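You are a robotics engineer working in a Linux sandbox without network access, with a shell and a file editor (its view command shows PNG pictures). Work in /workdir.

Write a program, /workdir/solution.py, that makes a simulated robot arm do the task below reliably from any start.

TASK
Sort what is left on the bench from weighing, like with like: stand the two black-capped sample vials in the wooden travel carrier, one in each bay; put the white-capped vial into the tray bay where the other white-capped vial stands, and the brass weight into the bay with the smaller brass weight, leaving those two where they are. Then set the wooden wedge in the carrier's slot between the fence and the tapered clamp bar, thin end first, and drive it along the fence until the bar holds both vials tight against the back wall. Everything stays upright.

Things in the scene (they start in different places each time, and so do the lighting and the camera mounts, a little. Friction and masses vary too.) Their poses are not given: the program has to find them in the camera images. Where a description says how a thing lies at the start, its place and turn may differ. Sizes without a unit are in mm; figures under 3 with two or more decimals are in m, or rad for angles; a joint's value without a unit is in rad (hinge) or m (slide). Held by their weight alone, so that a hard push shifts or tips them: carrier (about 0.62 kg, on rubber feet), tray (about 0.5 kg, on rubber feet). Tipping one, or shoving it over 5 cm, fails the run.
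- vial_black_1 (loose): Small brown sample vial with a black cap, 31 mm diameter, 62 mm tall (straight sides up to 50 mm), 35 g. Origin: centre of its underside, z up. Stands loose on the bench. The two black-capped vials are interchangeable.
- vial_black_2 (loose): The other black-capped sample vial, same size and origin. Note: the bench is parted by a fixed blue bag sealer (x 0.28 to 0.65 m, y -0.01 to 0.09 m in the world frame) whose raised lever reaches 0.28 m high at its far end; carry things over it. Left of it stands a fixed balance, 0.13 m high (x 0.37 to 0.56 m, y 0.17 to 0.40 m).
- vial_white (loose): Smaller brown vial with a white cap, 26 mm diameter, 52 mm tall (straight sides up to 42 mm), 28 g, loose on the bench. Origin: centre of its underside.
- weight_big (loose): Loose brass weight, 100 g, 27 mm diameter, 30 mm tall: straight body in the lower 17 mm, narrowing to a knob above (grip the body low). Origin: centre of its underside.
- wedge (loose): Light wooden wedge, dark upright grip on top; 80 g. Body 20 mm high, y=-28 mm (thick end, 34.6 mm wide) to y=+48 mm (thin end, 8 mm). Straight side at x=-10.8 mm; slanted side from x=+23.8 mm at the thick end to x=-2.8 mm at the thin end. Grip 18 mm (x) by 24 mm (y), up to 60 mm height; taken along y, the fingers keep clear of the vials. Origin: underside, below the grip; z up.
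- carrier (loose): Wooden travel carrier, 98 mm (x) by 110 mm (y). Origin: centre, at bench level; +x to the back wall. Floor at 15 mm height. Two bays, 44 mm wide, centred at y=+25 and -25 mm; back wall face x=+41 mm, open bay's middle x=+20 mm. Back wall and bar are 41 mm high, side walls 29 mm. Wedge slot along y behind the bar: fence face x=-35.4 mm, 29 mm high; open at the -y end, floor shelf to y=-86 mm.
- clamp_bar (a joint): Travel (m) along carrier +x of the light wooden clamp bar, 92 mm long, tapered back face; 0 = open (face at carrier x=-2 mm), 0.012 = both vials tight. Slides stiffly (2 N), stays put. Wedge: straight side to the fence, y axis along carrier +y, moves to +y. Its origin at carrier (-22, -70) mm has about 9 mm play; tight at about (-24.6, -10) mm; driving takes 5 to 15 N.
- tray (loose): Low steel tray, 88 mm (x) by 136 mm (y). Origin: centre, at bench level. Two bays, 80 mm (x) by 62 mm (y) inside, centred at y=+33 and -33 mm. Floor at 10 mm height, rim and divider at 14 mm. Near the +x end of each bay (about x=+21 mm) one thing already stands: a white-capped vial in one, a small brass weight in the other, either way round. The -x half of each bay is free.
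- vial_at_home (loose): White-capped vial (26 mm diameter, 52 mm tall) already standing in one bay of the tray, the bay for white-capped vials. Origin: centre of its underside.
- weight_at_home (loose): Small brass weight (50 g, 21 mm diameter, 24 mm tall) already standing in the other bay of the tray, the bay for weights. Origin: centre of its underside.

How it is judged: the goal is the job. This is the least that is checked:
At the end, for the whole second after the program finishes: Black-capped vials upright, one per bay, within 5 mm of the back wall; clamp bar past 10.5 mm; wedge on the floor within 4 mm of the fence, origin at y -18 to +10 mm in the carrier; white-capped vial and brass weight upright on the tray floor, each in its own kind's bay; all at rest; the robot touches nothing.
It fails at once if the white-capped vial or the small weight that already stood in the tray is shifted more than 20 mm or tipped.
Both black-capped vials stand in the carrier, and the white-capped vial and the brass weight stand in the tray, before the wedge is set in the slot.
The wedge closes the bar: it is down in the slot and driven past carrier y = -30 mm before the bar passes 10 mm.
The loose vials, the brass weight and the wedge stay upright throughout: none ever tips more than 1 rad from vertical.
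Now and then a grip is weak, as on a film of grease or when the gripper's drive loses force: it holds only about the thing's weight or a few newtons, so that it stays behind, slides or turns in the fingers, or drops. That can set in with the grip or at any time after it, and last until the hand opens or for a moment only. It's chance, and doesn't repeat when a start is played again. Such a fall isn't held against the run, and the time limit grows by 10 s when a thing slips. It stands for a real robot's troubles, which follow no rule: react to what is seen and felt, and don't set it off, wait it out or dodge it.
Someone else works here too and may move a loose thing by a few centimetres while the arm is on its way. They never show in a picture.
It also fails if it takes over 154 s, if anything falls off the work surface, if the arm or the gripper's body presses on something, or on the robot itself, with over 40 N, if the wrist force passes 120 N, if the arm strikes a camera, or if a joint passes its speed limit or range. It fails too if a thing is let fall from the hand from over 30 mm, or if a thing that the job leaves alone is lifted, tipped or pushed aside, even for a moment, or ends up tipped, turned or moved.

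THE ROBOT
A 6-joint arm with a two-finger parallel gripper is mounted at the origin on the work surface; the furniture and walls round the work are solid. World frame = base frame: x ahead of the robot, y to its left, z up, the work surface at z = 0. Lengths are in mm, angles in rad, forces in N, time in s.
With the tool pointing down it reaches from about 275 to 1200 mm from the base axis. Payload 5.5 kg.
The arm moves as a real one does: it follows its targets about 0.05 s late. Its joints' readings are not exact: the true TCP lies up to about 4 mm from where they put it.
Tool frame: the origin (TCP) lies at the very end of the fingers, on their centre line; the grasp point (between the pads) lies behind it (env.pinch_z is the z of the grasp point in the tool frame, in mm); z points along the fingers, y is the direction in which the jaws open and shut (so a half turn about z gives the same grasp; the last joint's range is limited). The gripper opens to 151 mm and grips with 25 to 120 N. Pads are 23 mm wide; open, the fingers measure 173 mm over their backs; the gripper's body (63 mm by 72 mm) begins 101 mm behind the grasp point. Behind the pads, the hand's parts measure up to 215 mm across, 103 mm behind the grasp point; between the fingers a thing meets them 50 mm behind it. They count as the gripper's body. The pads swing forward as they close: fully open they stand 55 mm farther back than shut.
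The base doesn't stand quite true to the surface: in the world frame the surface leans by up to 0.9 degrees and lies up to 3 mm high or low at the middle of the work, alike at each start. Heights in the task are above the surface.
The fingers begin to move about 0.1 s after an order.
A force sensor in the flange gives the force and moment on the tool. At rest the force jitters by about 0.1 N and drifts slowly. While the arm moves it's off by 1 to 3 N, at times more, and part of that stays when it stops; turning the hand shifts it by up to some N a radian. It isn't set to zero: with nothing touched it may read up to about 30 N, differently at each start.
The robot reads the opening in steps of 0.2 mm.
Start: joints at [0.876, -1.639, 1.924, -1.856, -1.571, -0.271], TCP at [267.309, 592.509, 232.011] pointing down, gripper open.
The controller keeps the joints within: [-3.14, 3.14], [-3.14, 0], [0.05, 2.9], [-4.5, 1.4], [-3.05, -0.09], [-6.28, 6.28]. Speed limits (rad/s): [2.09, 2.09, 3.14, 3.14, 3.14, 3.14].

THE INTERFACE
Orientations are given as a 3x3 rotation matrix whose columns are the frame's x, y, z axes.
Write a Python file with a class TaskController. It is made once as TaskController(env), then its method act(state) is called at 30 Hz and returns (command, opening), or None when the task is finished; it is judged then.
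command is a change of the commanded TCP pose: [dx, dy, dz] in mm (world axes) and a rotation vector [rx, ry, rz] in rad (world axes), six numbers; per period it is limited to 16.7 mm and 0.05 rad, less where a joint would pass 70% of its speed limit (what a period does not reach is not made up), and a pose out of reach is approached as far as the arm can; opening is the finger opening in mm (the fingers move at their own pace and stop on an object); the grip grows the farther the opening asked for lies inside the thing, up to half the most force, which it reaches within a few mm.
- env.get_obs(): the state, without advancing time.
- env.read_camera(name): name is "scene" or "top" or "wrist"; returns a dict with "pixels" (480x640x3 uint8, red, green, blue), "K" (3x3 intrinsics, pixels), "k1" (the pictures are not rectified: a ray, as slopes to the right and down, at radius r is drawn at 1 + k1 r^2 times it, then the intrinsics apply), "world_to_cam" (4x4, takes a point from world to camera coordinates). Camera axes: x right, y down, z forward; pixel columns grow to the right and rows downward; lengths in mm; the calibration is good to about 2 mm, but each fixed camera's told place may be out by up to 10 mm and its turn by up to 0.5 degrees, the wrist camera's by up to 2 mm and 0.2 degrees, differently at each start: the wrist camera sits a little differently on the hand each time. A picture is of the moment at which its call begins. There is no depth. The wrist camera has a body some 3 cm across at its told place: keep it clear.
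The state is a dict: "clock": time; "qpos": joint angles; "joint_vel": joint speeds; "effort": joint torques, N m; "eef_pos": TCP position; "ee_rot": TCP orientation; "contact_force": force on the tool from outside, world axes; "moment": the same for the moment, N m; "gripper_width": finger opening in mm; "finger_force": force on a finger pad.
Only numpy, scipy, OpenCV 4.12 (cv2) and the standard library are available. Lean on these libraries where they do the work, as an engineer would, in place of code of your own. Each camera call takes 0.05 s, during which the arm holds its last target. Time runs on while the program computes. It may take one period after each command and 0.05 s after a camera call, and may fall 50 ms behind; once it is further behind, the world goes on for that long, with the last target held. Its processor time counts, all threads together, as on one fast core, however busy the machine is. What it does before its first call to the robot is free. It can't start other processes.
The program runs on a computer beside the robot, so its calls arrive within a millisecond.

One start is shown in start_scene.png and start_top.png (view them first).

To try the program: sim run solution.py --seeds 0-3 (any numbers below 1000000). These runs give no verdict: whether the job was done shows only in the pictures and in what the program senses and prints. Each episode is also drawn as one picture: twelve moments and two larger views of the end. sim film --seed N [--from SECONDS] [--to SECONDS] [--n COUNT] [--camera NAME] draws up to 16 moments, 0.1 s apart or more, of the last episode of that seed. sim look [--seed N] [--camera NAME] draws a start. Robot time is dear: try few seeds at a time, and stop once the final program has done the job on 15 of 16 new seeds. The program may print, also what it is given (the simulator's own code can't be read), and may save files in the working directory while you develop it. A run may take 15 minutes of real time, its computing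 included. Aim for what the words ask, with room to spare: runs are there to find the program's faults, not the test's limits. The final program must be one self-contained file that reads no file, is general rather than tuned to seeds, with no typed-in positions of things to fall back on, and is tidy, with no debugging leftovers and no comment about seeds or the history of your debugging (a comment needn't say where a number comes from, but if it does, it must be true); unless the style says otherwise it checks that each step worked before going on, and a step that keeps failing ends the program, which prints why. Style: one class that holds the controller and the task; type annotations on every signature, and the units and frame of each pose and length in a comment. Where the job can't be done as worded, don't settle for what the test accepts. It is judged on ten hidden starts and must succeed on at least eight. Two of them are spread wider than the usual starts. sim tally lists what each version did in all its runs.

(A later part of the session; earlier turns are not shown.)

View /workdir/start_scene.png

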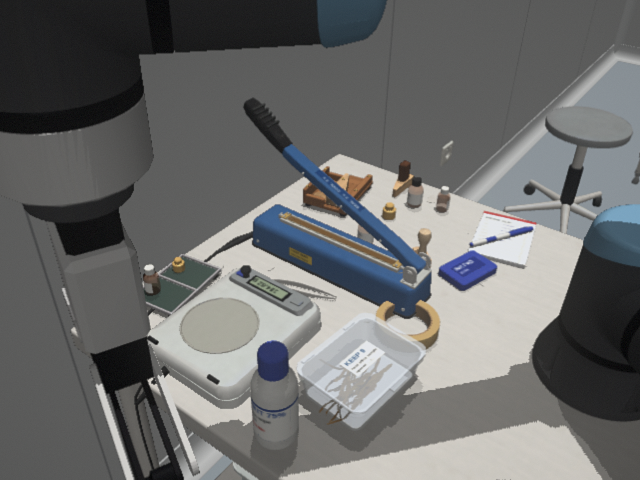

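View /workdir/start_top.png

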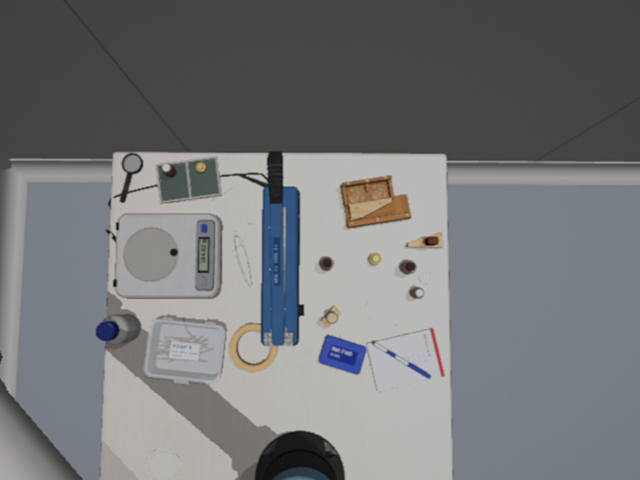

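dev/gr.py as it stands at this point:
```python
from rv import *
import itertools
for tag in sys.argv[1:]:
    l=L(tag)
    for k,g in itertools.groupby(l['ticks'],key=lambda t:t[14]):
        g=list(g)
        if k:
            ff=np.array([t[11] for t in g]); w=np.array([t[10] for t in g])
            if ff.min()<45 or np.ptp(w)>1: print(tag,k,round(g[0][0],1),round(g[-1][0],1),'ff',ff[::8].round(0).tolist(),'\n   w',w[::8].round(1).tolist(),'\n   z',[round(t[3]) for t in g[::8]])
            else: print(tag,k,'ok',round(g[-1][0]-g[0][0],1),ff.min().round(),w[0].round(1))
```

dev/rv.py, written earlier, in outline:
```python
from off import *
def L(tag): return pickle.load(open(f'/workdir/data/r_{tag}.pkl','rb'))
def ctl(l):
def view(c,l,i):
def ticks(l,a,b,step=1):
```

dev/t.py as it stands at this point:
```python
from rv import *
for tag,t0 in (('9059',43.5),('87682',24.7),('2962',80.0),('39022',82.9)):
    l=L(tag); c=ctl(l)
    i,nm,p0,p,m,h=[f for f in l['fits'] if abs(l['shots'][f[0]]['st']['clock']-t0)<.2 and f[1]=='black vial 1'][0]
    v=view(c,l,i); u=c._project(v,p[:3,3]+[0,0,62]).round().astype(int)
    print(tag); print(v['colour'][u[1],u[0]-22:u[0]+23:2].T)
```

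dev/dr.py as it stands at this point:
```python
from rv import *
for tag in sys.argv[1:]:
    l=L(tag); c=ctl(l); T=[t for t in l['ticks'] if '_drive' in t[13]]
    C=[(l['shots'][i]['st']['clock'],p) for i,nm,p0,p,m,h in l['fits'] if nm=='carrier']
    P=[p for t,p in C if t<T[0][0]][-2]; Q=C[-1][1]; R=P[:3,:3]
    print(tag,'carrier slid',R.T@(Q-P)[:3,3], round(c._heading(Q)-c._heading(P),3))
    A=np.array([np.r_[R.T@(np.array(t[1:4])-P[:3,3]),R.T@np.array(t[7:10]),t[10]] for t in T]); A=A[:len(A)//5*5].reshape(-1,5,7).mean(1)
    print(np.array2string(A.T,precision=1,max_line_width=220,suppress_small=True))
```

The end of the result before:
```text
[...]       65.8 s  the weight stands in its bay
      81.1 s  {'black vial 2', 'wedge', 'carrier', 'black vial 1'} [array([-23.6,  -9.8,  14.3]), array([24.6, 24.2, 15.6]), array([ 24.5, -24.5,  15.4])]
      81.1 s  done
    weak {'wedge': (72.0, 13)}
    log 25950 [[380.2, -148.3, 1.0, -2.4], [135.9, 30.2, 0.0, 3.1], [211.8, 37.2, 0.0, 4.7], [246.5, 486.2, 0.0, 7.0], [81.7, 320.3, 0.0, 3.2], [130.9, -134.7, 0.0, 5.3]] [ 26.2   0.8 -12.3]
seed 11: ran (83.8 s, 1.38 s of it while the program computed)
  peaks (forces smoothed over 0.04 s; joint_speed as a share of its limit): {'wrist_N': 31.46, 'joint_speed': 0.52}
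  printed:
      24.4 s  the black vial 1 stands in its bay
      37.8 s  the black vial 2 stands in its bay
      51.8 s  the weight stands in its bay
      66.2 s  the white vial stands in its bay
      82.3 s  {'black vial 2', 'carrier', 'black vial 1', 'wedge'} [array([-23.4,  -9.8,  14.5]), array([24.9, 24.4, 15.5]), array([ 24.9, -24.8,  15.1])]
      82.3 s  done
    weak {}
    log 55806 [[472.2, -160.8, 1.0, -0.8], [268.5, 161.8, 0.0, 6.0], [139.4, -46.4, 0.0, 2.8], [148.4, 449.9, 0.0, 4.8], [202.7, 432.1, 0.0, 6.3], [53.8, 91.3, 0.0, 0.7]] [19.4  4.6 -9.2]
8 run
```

```bash
cd /workdir; python3 dev/rv.py 2628 f 0 72 white; cp m.png m2.png; python3 dev/rv.py 2628 s 5 9; cp m.png m4.png; python3 dev/gr.py 13963 36114 25950 | grep -v ok; cat > dev/t.py <<'E'
from rv import *
ims=[]
for tag,nm in (('36114','black vial 1'),('25950','wedge'),('13963','wedge'),('36114','weight')):
    l=L(tag); c=ctl(l)
    T=[t[0] for t in l['ticks'] if t[14]==nm]
    S=[d for d in l['shots'] if T[0]-.2<d['st']['clock']<T[-1]][:4]
    ims+=[cv2.resize(d['pixels'][180:320,250:390,::-1],None,fx=3,fy=3,interpolation=cv2.INTER_CUBIC) for d in S]
    print([(round(l['shots'][i]['st']['clock'],1),np.round((p-p0)[:3,3],1).tolist(),round(m,2)) for i,n,p0,p,m,h in l['fits'] if n==nm and h==nm])
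cv2.imwrite('m.png',tile(ims,4))
E
python3 dev/t.py; python3 dev/dr.py 13963 25950 55806 20230
```

View /workdir/m2.png

View /workdir/m.png

```text
13963 wedge 70.2 80.8 ff [61.0, 60.0, 60.0, 60.0, 60.0, 60.0, 60.0, 60.0, 60.0, 60.0, 60.0, 60.0, 60.0, 60.0, 60.0, 60.0, 48.0, 64.0, 64.0, 64.0, 64.0, 64.0, 64.0, 64.0, 64.0, 64.0, 64.0, 65.0, 65.0, 65.0, 65.0, 66.0, 66.0, 66.0, 66.0, 66.0, 66.0, 66.0, 66.0] 
   w [21.4, 21.4, 21.4, 21.4, 21.4, 21.4, 21.4, 21.4, 21.4, 21.4, 21.4, 21.4, 21.4, 21.4, 21.4, 21.4, 22.0, 21.0, 21.0, 21.0, 21.0, 21.0, 21.0, 21.0, 21.0, 21.0, 21.0, 21.0, 21.0, 21.0, 21.0, 21.0, 21.0, 21.0, 21.0, 21.0, 21.0, 21.0, 21.0] 
   z [33, 38, 45, 45, 68, 155, 255, 317, 322, 322, 293, 214, 187, 188, 204, 281, 320, 258, 158, 97, 91, 87, 73, 64, 61, 58, 55, 54, 54, 54, 54, 54, 54, 54, 54, 54, 54, 54, 54]
36114 black vial 1 17.4 23.6 ff [61.0, 61.0, 61.0, 61.0, 61.0, 61.0, 65.0, 65.0, 65.0, 65.0, 65.0, 65.0, 65.0, 65.0, 65.0, 65.0, 65.0, 65.0, 65.0, 65.0, 65.0, 65.0, 67.0] 
   w [26.9, 26.9, 26.9, 26.9, 26.9, 26.9, 25.7, 25.7, 25.7, 25.7, 25.7, 25.7, 25.7, 25.7, 25.7, 25.7, 25.7, 25.7, 25.7, 25.7, 25.7, 25.7, 25.7] 
   z [32, 37, 43, 43, 66, 153, 253, 306, 309, 309, 309, 290, 218, 187, 187, 187, 177, 117, 87, 87, 77, 64, 59]
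36114 weight 46.9 48.1 ff [61.0, 4.0, 5.0, 8.0, 5.0] 
   w [22.0, 26.1, 24.0, 24.0, 26.1] 
   z [4, 9, 16, 15, 7]
25950 wedge 71.0 79.2 ff [60.0, 60.0, 60.0, 60.0, 64.0, 64.0, 64.0, 64.0, 64.0, 64.0, 64.0, 64.0, 64.0, 64.0, 64.0, 64.0, 64.0, 66.0, 65.0, 65.0, 65.0, 65.0, 66.0, 66.0, 66.0, 66.0, 66.0, 66.0, 67.0, 67.0] 
   w [21.4, 21.4, 21.4, 21.4, 20.8, 20.8, 20.8, 20.8, 20.8, 20.8, 20.8, 20.8, 20.8, 20.8, 20.8, 20.8, 20.8, 20.8, 20.8, 20.8, 20.8, 20.8, 20.8, 20.8, 20.8, 20.8, 20.8, 20.8, 20.8, 20.8] 
   z [32, 37, 43, 43, 64, 108, 119, 120, 122, 131, 102, 89, 89, 77, 63, 59, 56, 53, 53, 53, 53, 53, 53, 53, 53, 53, 53, 53, 53, 53]
[(18.2, [0.1, 0.1, 0.0], 0.98), (22.6, [1.0, 1.0, 0.0], 0.87)]
[(71.8, [0.2, -0.0, 0.0], 0.91), (74.3, [0.6, -0.1, 0.0], 0.88)]
[(71.0, [0.0, 0.0, 0.0], 0.93), (75.8, [1.3, 0.4, 0.0], 0.94)]
[(47.7, [3.6, 1.8, 0.0], 0.87), (54.4, [-0.1, 0.4, 0.0], 0.94), (57.5, [0.3, -0.0, 0.0], 0.99)]
13963 carrier slid [-0.58  2.18  0.53] -0.0
[[-21.  -21.6 -22.4 -23.1 -23.6 -23.6 -23.3 -23.2 -23.3 -23.4 -23.6 -23.8 -24.  -24.2 -24.5 -24.7 -24.8 -24.9 -24.9]
 [-69.2 -65.4 -61.2 -57.  -52.9 -48.7 -44.6 -40.6 -36.4 -32.3 -28.1 -23.9 -19.8 -17.2 -15.2 -13.2 -11.2  -9.2  -7.6]
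 [ 50.4  50.5  50.5  50.5  50.5  50.6  50.4  50.3  50.3  50.3  50.4  50.4  50.4  50.4  50.5  50.5  50.5  50.5  50.6]
 [  0.5   0.5   0.3   0.3  -0.   -0.3  -0.4  -1.8  -1.7  -1.4  -2.   -1.9  -1.7  -2.1  -1.9  -1.4  -0.9  -0.3   1.3]
 [ -1.   -1.5  -1.1  -1.4  -1.5  -1.3  -2.9  -5.5  -5.8  -5.7  -5.6  -5.5  -5.4  -5.3  -5.5  -5.3  -5.7  -7.1  -6.9]
 [  2.3   2.9   3.4   3.2   3.3   3.5   8.5  13.7  14.4  15.   15.5  15.4  15.2  15.1  15.5  15.   14.4  15.3  11.2]
 [ 21.   21.   21.   21.   21.   21.   21.   21.   21.   21.   21.   21.   21.   21.   21.   21.   21.   21.   21. ]]
25950 carrier slid [-0.2   2.61  1.65] 0.003
[[-20.8 -21.5 -22.2 -23.  -23.5 -23.5 -23.3 -23.  -23.1 -23.2 -23.4 -23.6 -23.7 -23.9 -23.9 -23.9 -23.9 -24.  -24.1 -24.3]
 [-70.  -66.1 -62.  -57.8 -53.7 -49.5 -45.6 -41.8 -37.9 -33.8 -29.6 -25.5 -21.3 -18.3 -16.3 -14.4 -12.4 -10.5  -8.6  -7.7]
 [ 50.8  50.7  50.8  50.8  50.8  50.8  50.7  50.6  50.6  50.6  50.6  50.6  50.6  50.7  50.7  50.7  50.7  50.7  50.7  50.8]
 [ -0.2  -0.4   0.1   0.3  -0.2   0.2   0.1  -1.3  -2.   -2.   -1.7  -1.9  -1.4  -0.8  -0.3   0.1   0.1   0.3   0.4   3. ]
 [ -1.1  -1.2  -1.7  -1.7  -1.2  -1.8  -3.1  -5.1  -6.   -6.   -6.1  -6.4  -6.4  -6.3  -6.5  -6.1  -6.1  -8.1  -9.2  -6.4]
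 [  1.9   2.9   2.8   2.8   2.9   3.7   7.9  12.4  13.6  14.6  14.7  15.   14.7  14.5  14.   14.5  14.7  15.   14.4   7.3]
 [ 20.8  20.8  20.8  20.8  20.8  20.8  20.8  20.8  20.8  20.8  20.8  20.8  20.8  20.8  20.8  20.8  20.8  20.8  20.8  20.8]]
55806 carrier slid [-0.85  2.32 -0.01] 0.004
[[-21.1 -21.8 -22.5 -23.2 -23.8 -23.8 -23.6 -23.4 -23.5 -23.7 -23.9 -24.1 -24.3 -24.6 -24.8 -24.8 -24.8 -24.8 -24.9 -25.2]
 [-69.8 -66.  -61.8 -57.7 -53.5 -49.4 -45.4 -41.6 -37.5 -33.4 -29.2 -25.1 -20.9 -17.9 -15.9 -13.9 -11.9 -10.   -8.2  -7.5]
 [ 46.8  46.8  46.8  46.8  46.8  46.8  46.8  46.8  46.7  46.8  46.8  46.8  46.8  46.9  46.9  46.9  46.9  46.9  46.9  47. ]
 [  0.3  -0.3   0.2   0.2   0.2  -0.1  -1.3  -2.4  -2.7  -2.3  -2.5  -2.2  -2.5  -2.3  -1.1   0.1  -0.    0.2   0.7   3.1]
 [ -1.6  -1.3  -1.2  -1.7  -1.5  -1.8  -3.   -5.3  -5.7  -6.   -5.7  -6.   -6.   -5.9  -6.1  -6.1  -6.   -7.   -8.1  -3.2]
 [  2.4   2.8   2.7   3.1   3.5   3.3   7.9  12.5  14.2  14.5  15.4  15.2  15.1  15.1  14.2  14.4  14.7  14.8  13.4   4.7]
 [ 21.4  21.4  21.4  21.4  21.4  21.4  21.4  21.4  21.4  21.4  21.4  21.4  21.4  21.4  21.4  21.4  21.4  21.4  21.4  21.4]]
20230 carrier slid [-0.02  1.94 -0.21] -0.009
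[[-20.9 -21.6 -22.3 -23.1 -23.6 -23.5 -23.3 -23.2 -23.3 -23.4 -23.7 -23.9 -24.  -24.  -24.  -24.  -24.  -24.1 -24.2]
 [-69.3 -65.5 -61.3 -57.1 -52.9 -48.8 -44.7 -40.7 -36.6 -32.4 -28.2 -24.1 -20.  -17.4 -15.4 -13.4 -11.4  -9.5  -7.8]
 [ 46.4  46.4  46.4  46.5  46.5  46.5  46.4  46.4  46.5  46.5  46.5  46.5  46.5  46.6  46.6  46.6  46.6  46.6  46.7]
 [  0.2  -0.3  -0.   -0.6  -0.4   0.2  -1.4  -1.8  -1.7  -2.4  -2.   -1.8  -0.7  -0.6   0.1   0.5   0.7  -0.1   1.3]
 [ -1.3  -1.9  -1.4  -1.5  -1.3  -1.8  -4.2  -5.5  -6.   -6.3  -6.7  -6.6  -7.   -6.8  -6.8  -7.2  -6.9  -8.9  -7.3]
 [  2.7   3.5   3.2   3.1   3.4   4.   10.4  13.5  14.5  15.3  15.4  14.9  14.3  14.6  14.6  14.8  15.2  15.8  11.1]
 [ 21.4  21.4  21.4  21.4  21.4  21.4  21.5  21.6  21.6  21.6  21.6  21.6  21.6  21.6  21.6  21.6  21.6  21.6  21.5]]
```

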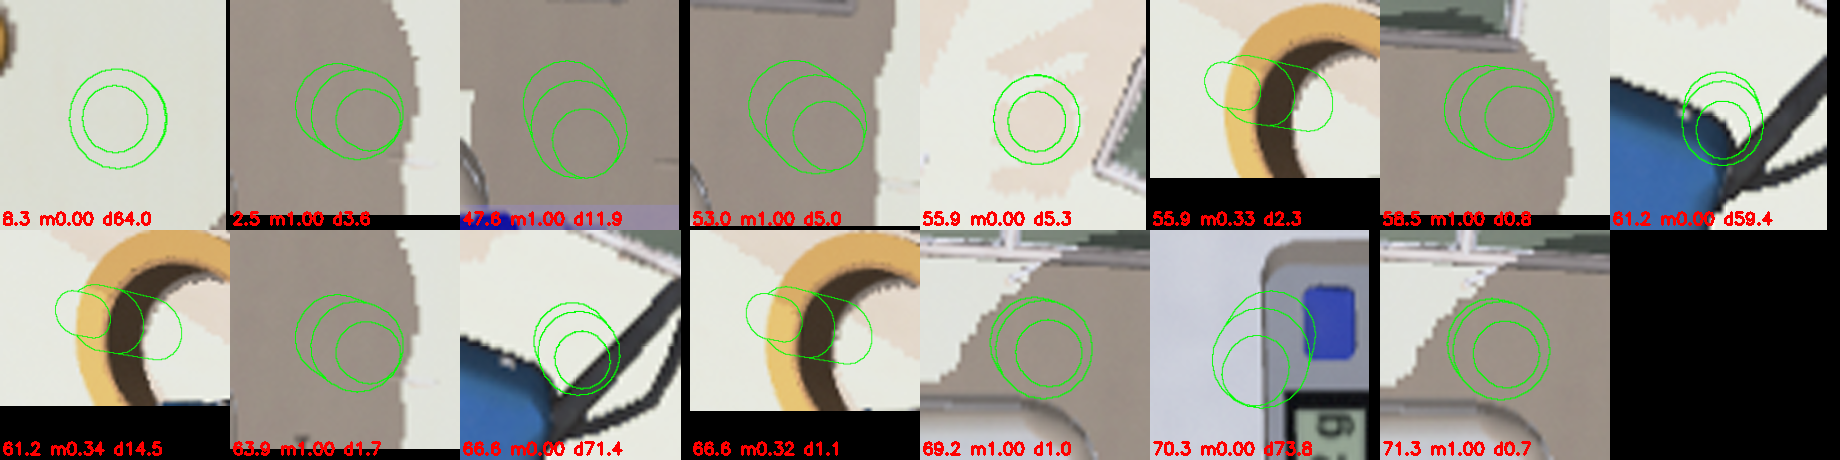

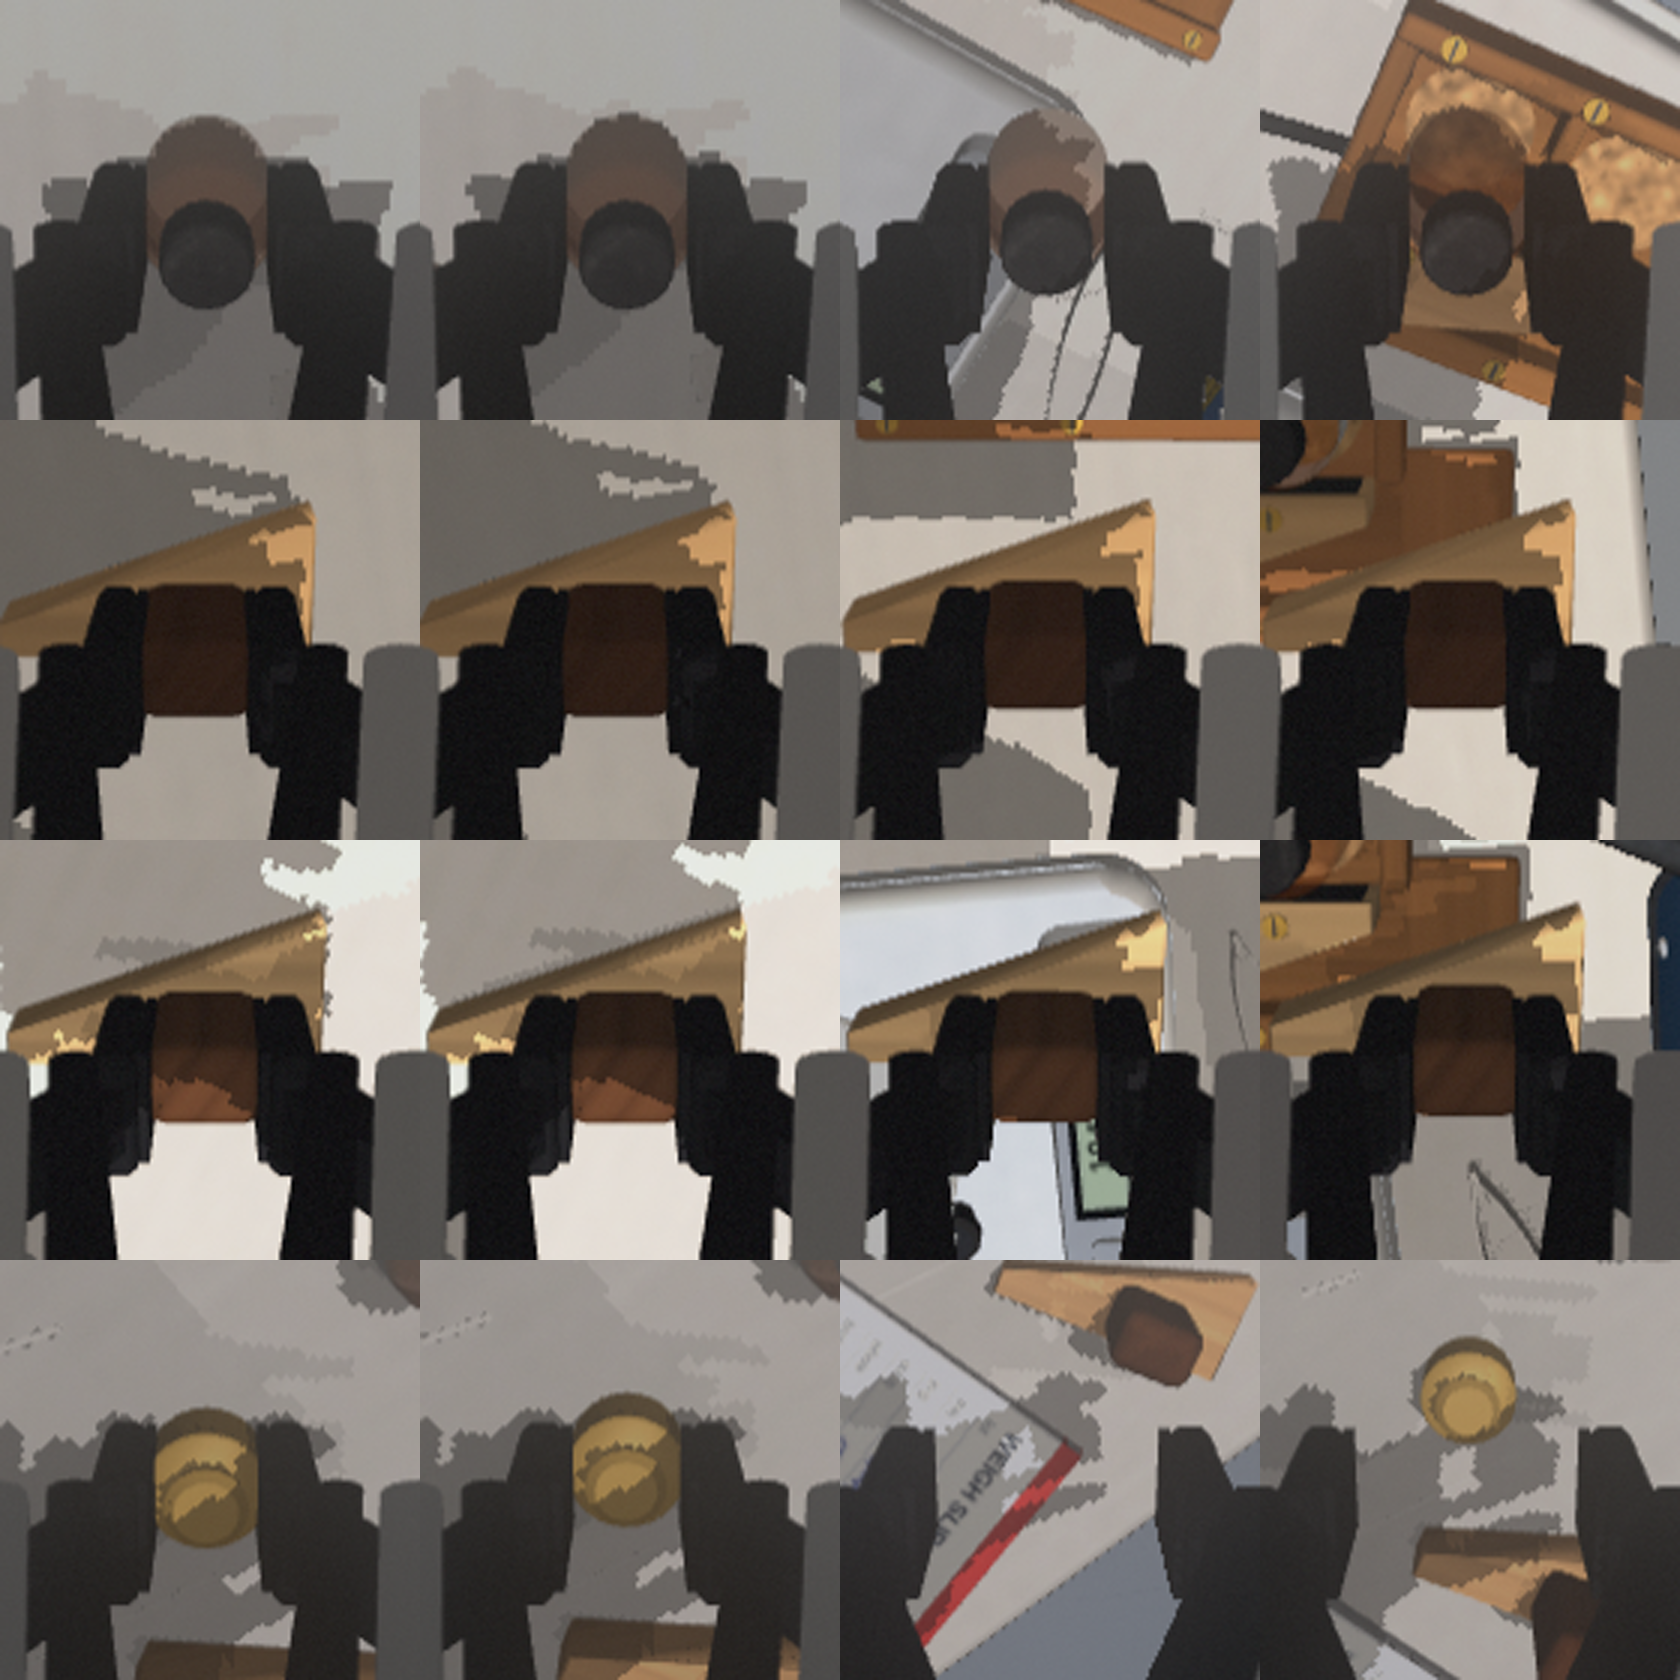

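```bash
cd /workdir; cat > dev/t.py <<'E'
from rv import *
for f in sorted(glob.glob('data/r_*')):
    l=pickle.load(open(f,'rb')); c=ctl(l); R=[]
    for i in range(2,len(l['shots']),3):
        d=l['shots'][i]; p=np.log(d['pixels'].astype('f4')+6); col=np.dstack([p[...,0]-p[...,1],p[...,1]-p[...,2],p.mean(2)])
        link=np.median(np.vstack([col[365:390,205:235].reshape(-1,3),col[365:390,405:435].reshape(-1,3)]),0)
        v=view(c,l,i); g=np.mgrid[380:680:4,-290:-40:4].reshape(2,-1).T; u=c._project(v,np.c_[g,np.zeros(len(g))]).round().astype(int)
        u=u[(u[:,0]>0)&(u[:,0]<640)&(u[:,1]>0)&(u[:,1]<230)]
        if len(u)<800: continue
        x=col[u[:,1],u[:,0]]; x=x[np.abs(x[:,:2]-.03).max(1)<.15]; top=np.percentile(x[:,2],85); lit=np.median(x[x[:,2]>=top],0); sh=x[(x[:,2]<top-.3)&(x[:,2]>top-.9)]
        if len(sh)>100: R.append(np.r_[link,lit,np.median(sh,0)])
    R=np.array(R); m=R.mean(0); print(f[7:-4].ljust(6),len(R),'link',m[:3],'lit',m[3:6],'sh',m[6:],'sh-link',(R[:,6:8]-R[:,:2]).mean(0),(R[:,6:8]-R[:,:2]).std(0),'sh-lit',(R[:,6:8]-R[:,3:5]).max(0))
E
python3 dev/t.py
```

```text
13963  12 link [0.03 0.03 4.38] lit [-0.01  0.01  5.42] sh [0.04 0.05 4.96] sh-link [0.01 0.03] [0.01 0.  ] sh-lit [0.07 0.09]
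20230  12 link [0.03 0.   4.31] lit [0.04 0.02 5.3 ] sh [0.03 0.02 4.77] sh-link [0.   0.02] [0.02 0.  ] sh-lit [0.01 0.  ]
25950  11 link [0.03 0.03 4.55] lit [0.05 0.06 5.19] sh [0.04 0.06 4.69] sh-link [0.01 0.02] [0. 0.] sh-lit [ 0.01 -0.  ]
2628   7 link [0.06 0.03 4.48] lit [-0.01  0.05  5.38] sh [0.07 0.06 4.95] sh-link [0.01 0.04] [0. 0.] sh-lit [0.09 0.05]
2962   7 link [0.01 0.   4.39] lit [0.04 0.03 5.22] sh [0.03 0.02 4.63] sh-link [0.02 0.02] [0. 0.] sh-lit [0. 0.]
34135  11 link [0.02 0.   4.55] lit [0.03 0.03 5.34] sh [0.02 0.03 4.63] sh-link [0.   0.03] [0.02 0.  ] sh-lit [0.01 0.01]
34512  4 link [0.   0.   4.36] lit [ 0.01 -0.    5.18] sh [0.02 0.02 4.76] sh-link [0.02 0.02] [0. 0.] sh-lit [0.02 0.04]
36114  10 link [0.02 0.01 4.47] lit [0.02 0.03 5.2 ] sh [-0.05  0.04  4.53] sh-link [-0.06  0.03] [0.05 0.01] sh-lit [0.   0.02]
39022  12 link [ 0.   -0.01  4.55] lit [0.02 0.01 5.22] sh [0.02 0.01 4.62] sh-link [0.02 0.02] [0. 0.] sh-lit [ 0. -0.]
55806  11 link [ 0.04 -0.    4.73] lit [0.05 0.02 5.21] sh [0.05 0.02 4.79] sh-link [0.01 0.02] [0.   0.01] sh-lit [0.02 0.  ]
87682  6 link [0.02 0.   4.46] lit [-0.   -0.01  5.35] sh [0.04 0.02 4.86] sh-link [0.02 0.02] [0.01 0.  ] sh-lit [0.05 0.05]
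9059   5 link [0.04 0.04 4.57] lit [0.06 0.06 5.26] sh [-0.07  0.07  4.53] sh-link [-0.11  0.03] [0.02 0.  ] sh-lit [-0.11  0.01]
```

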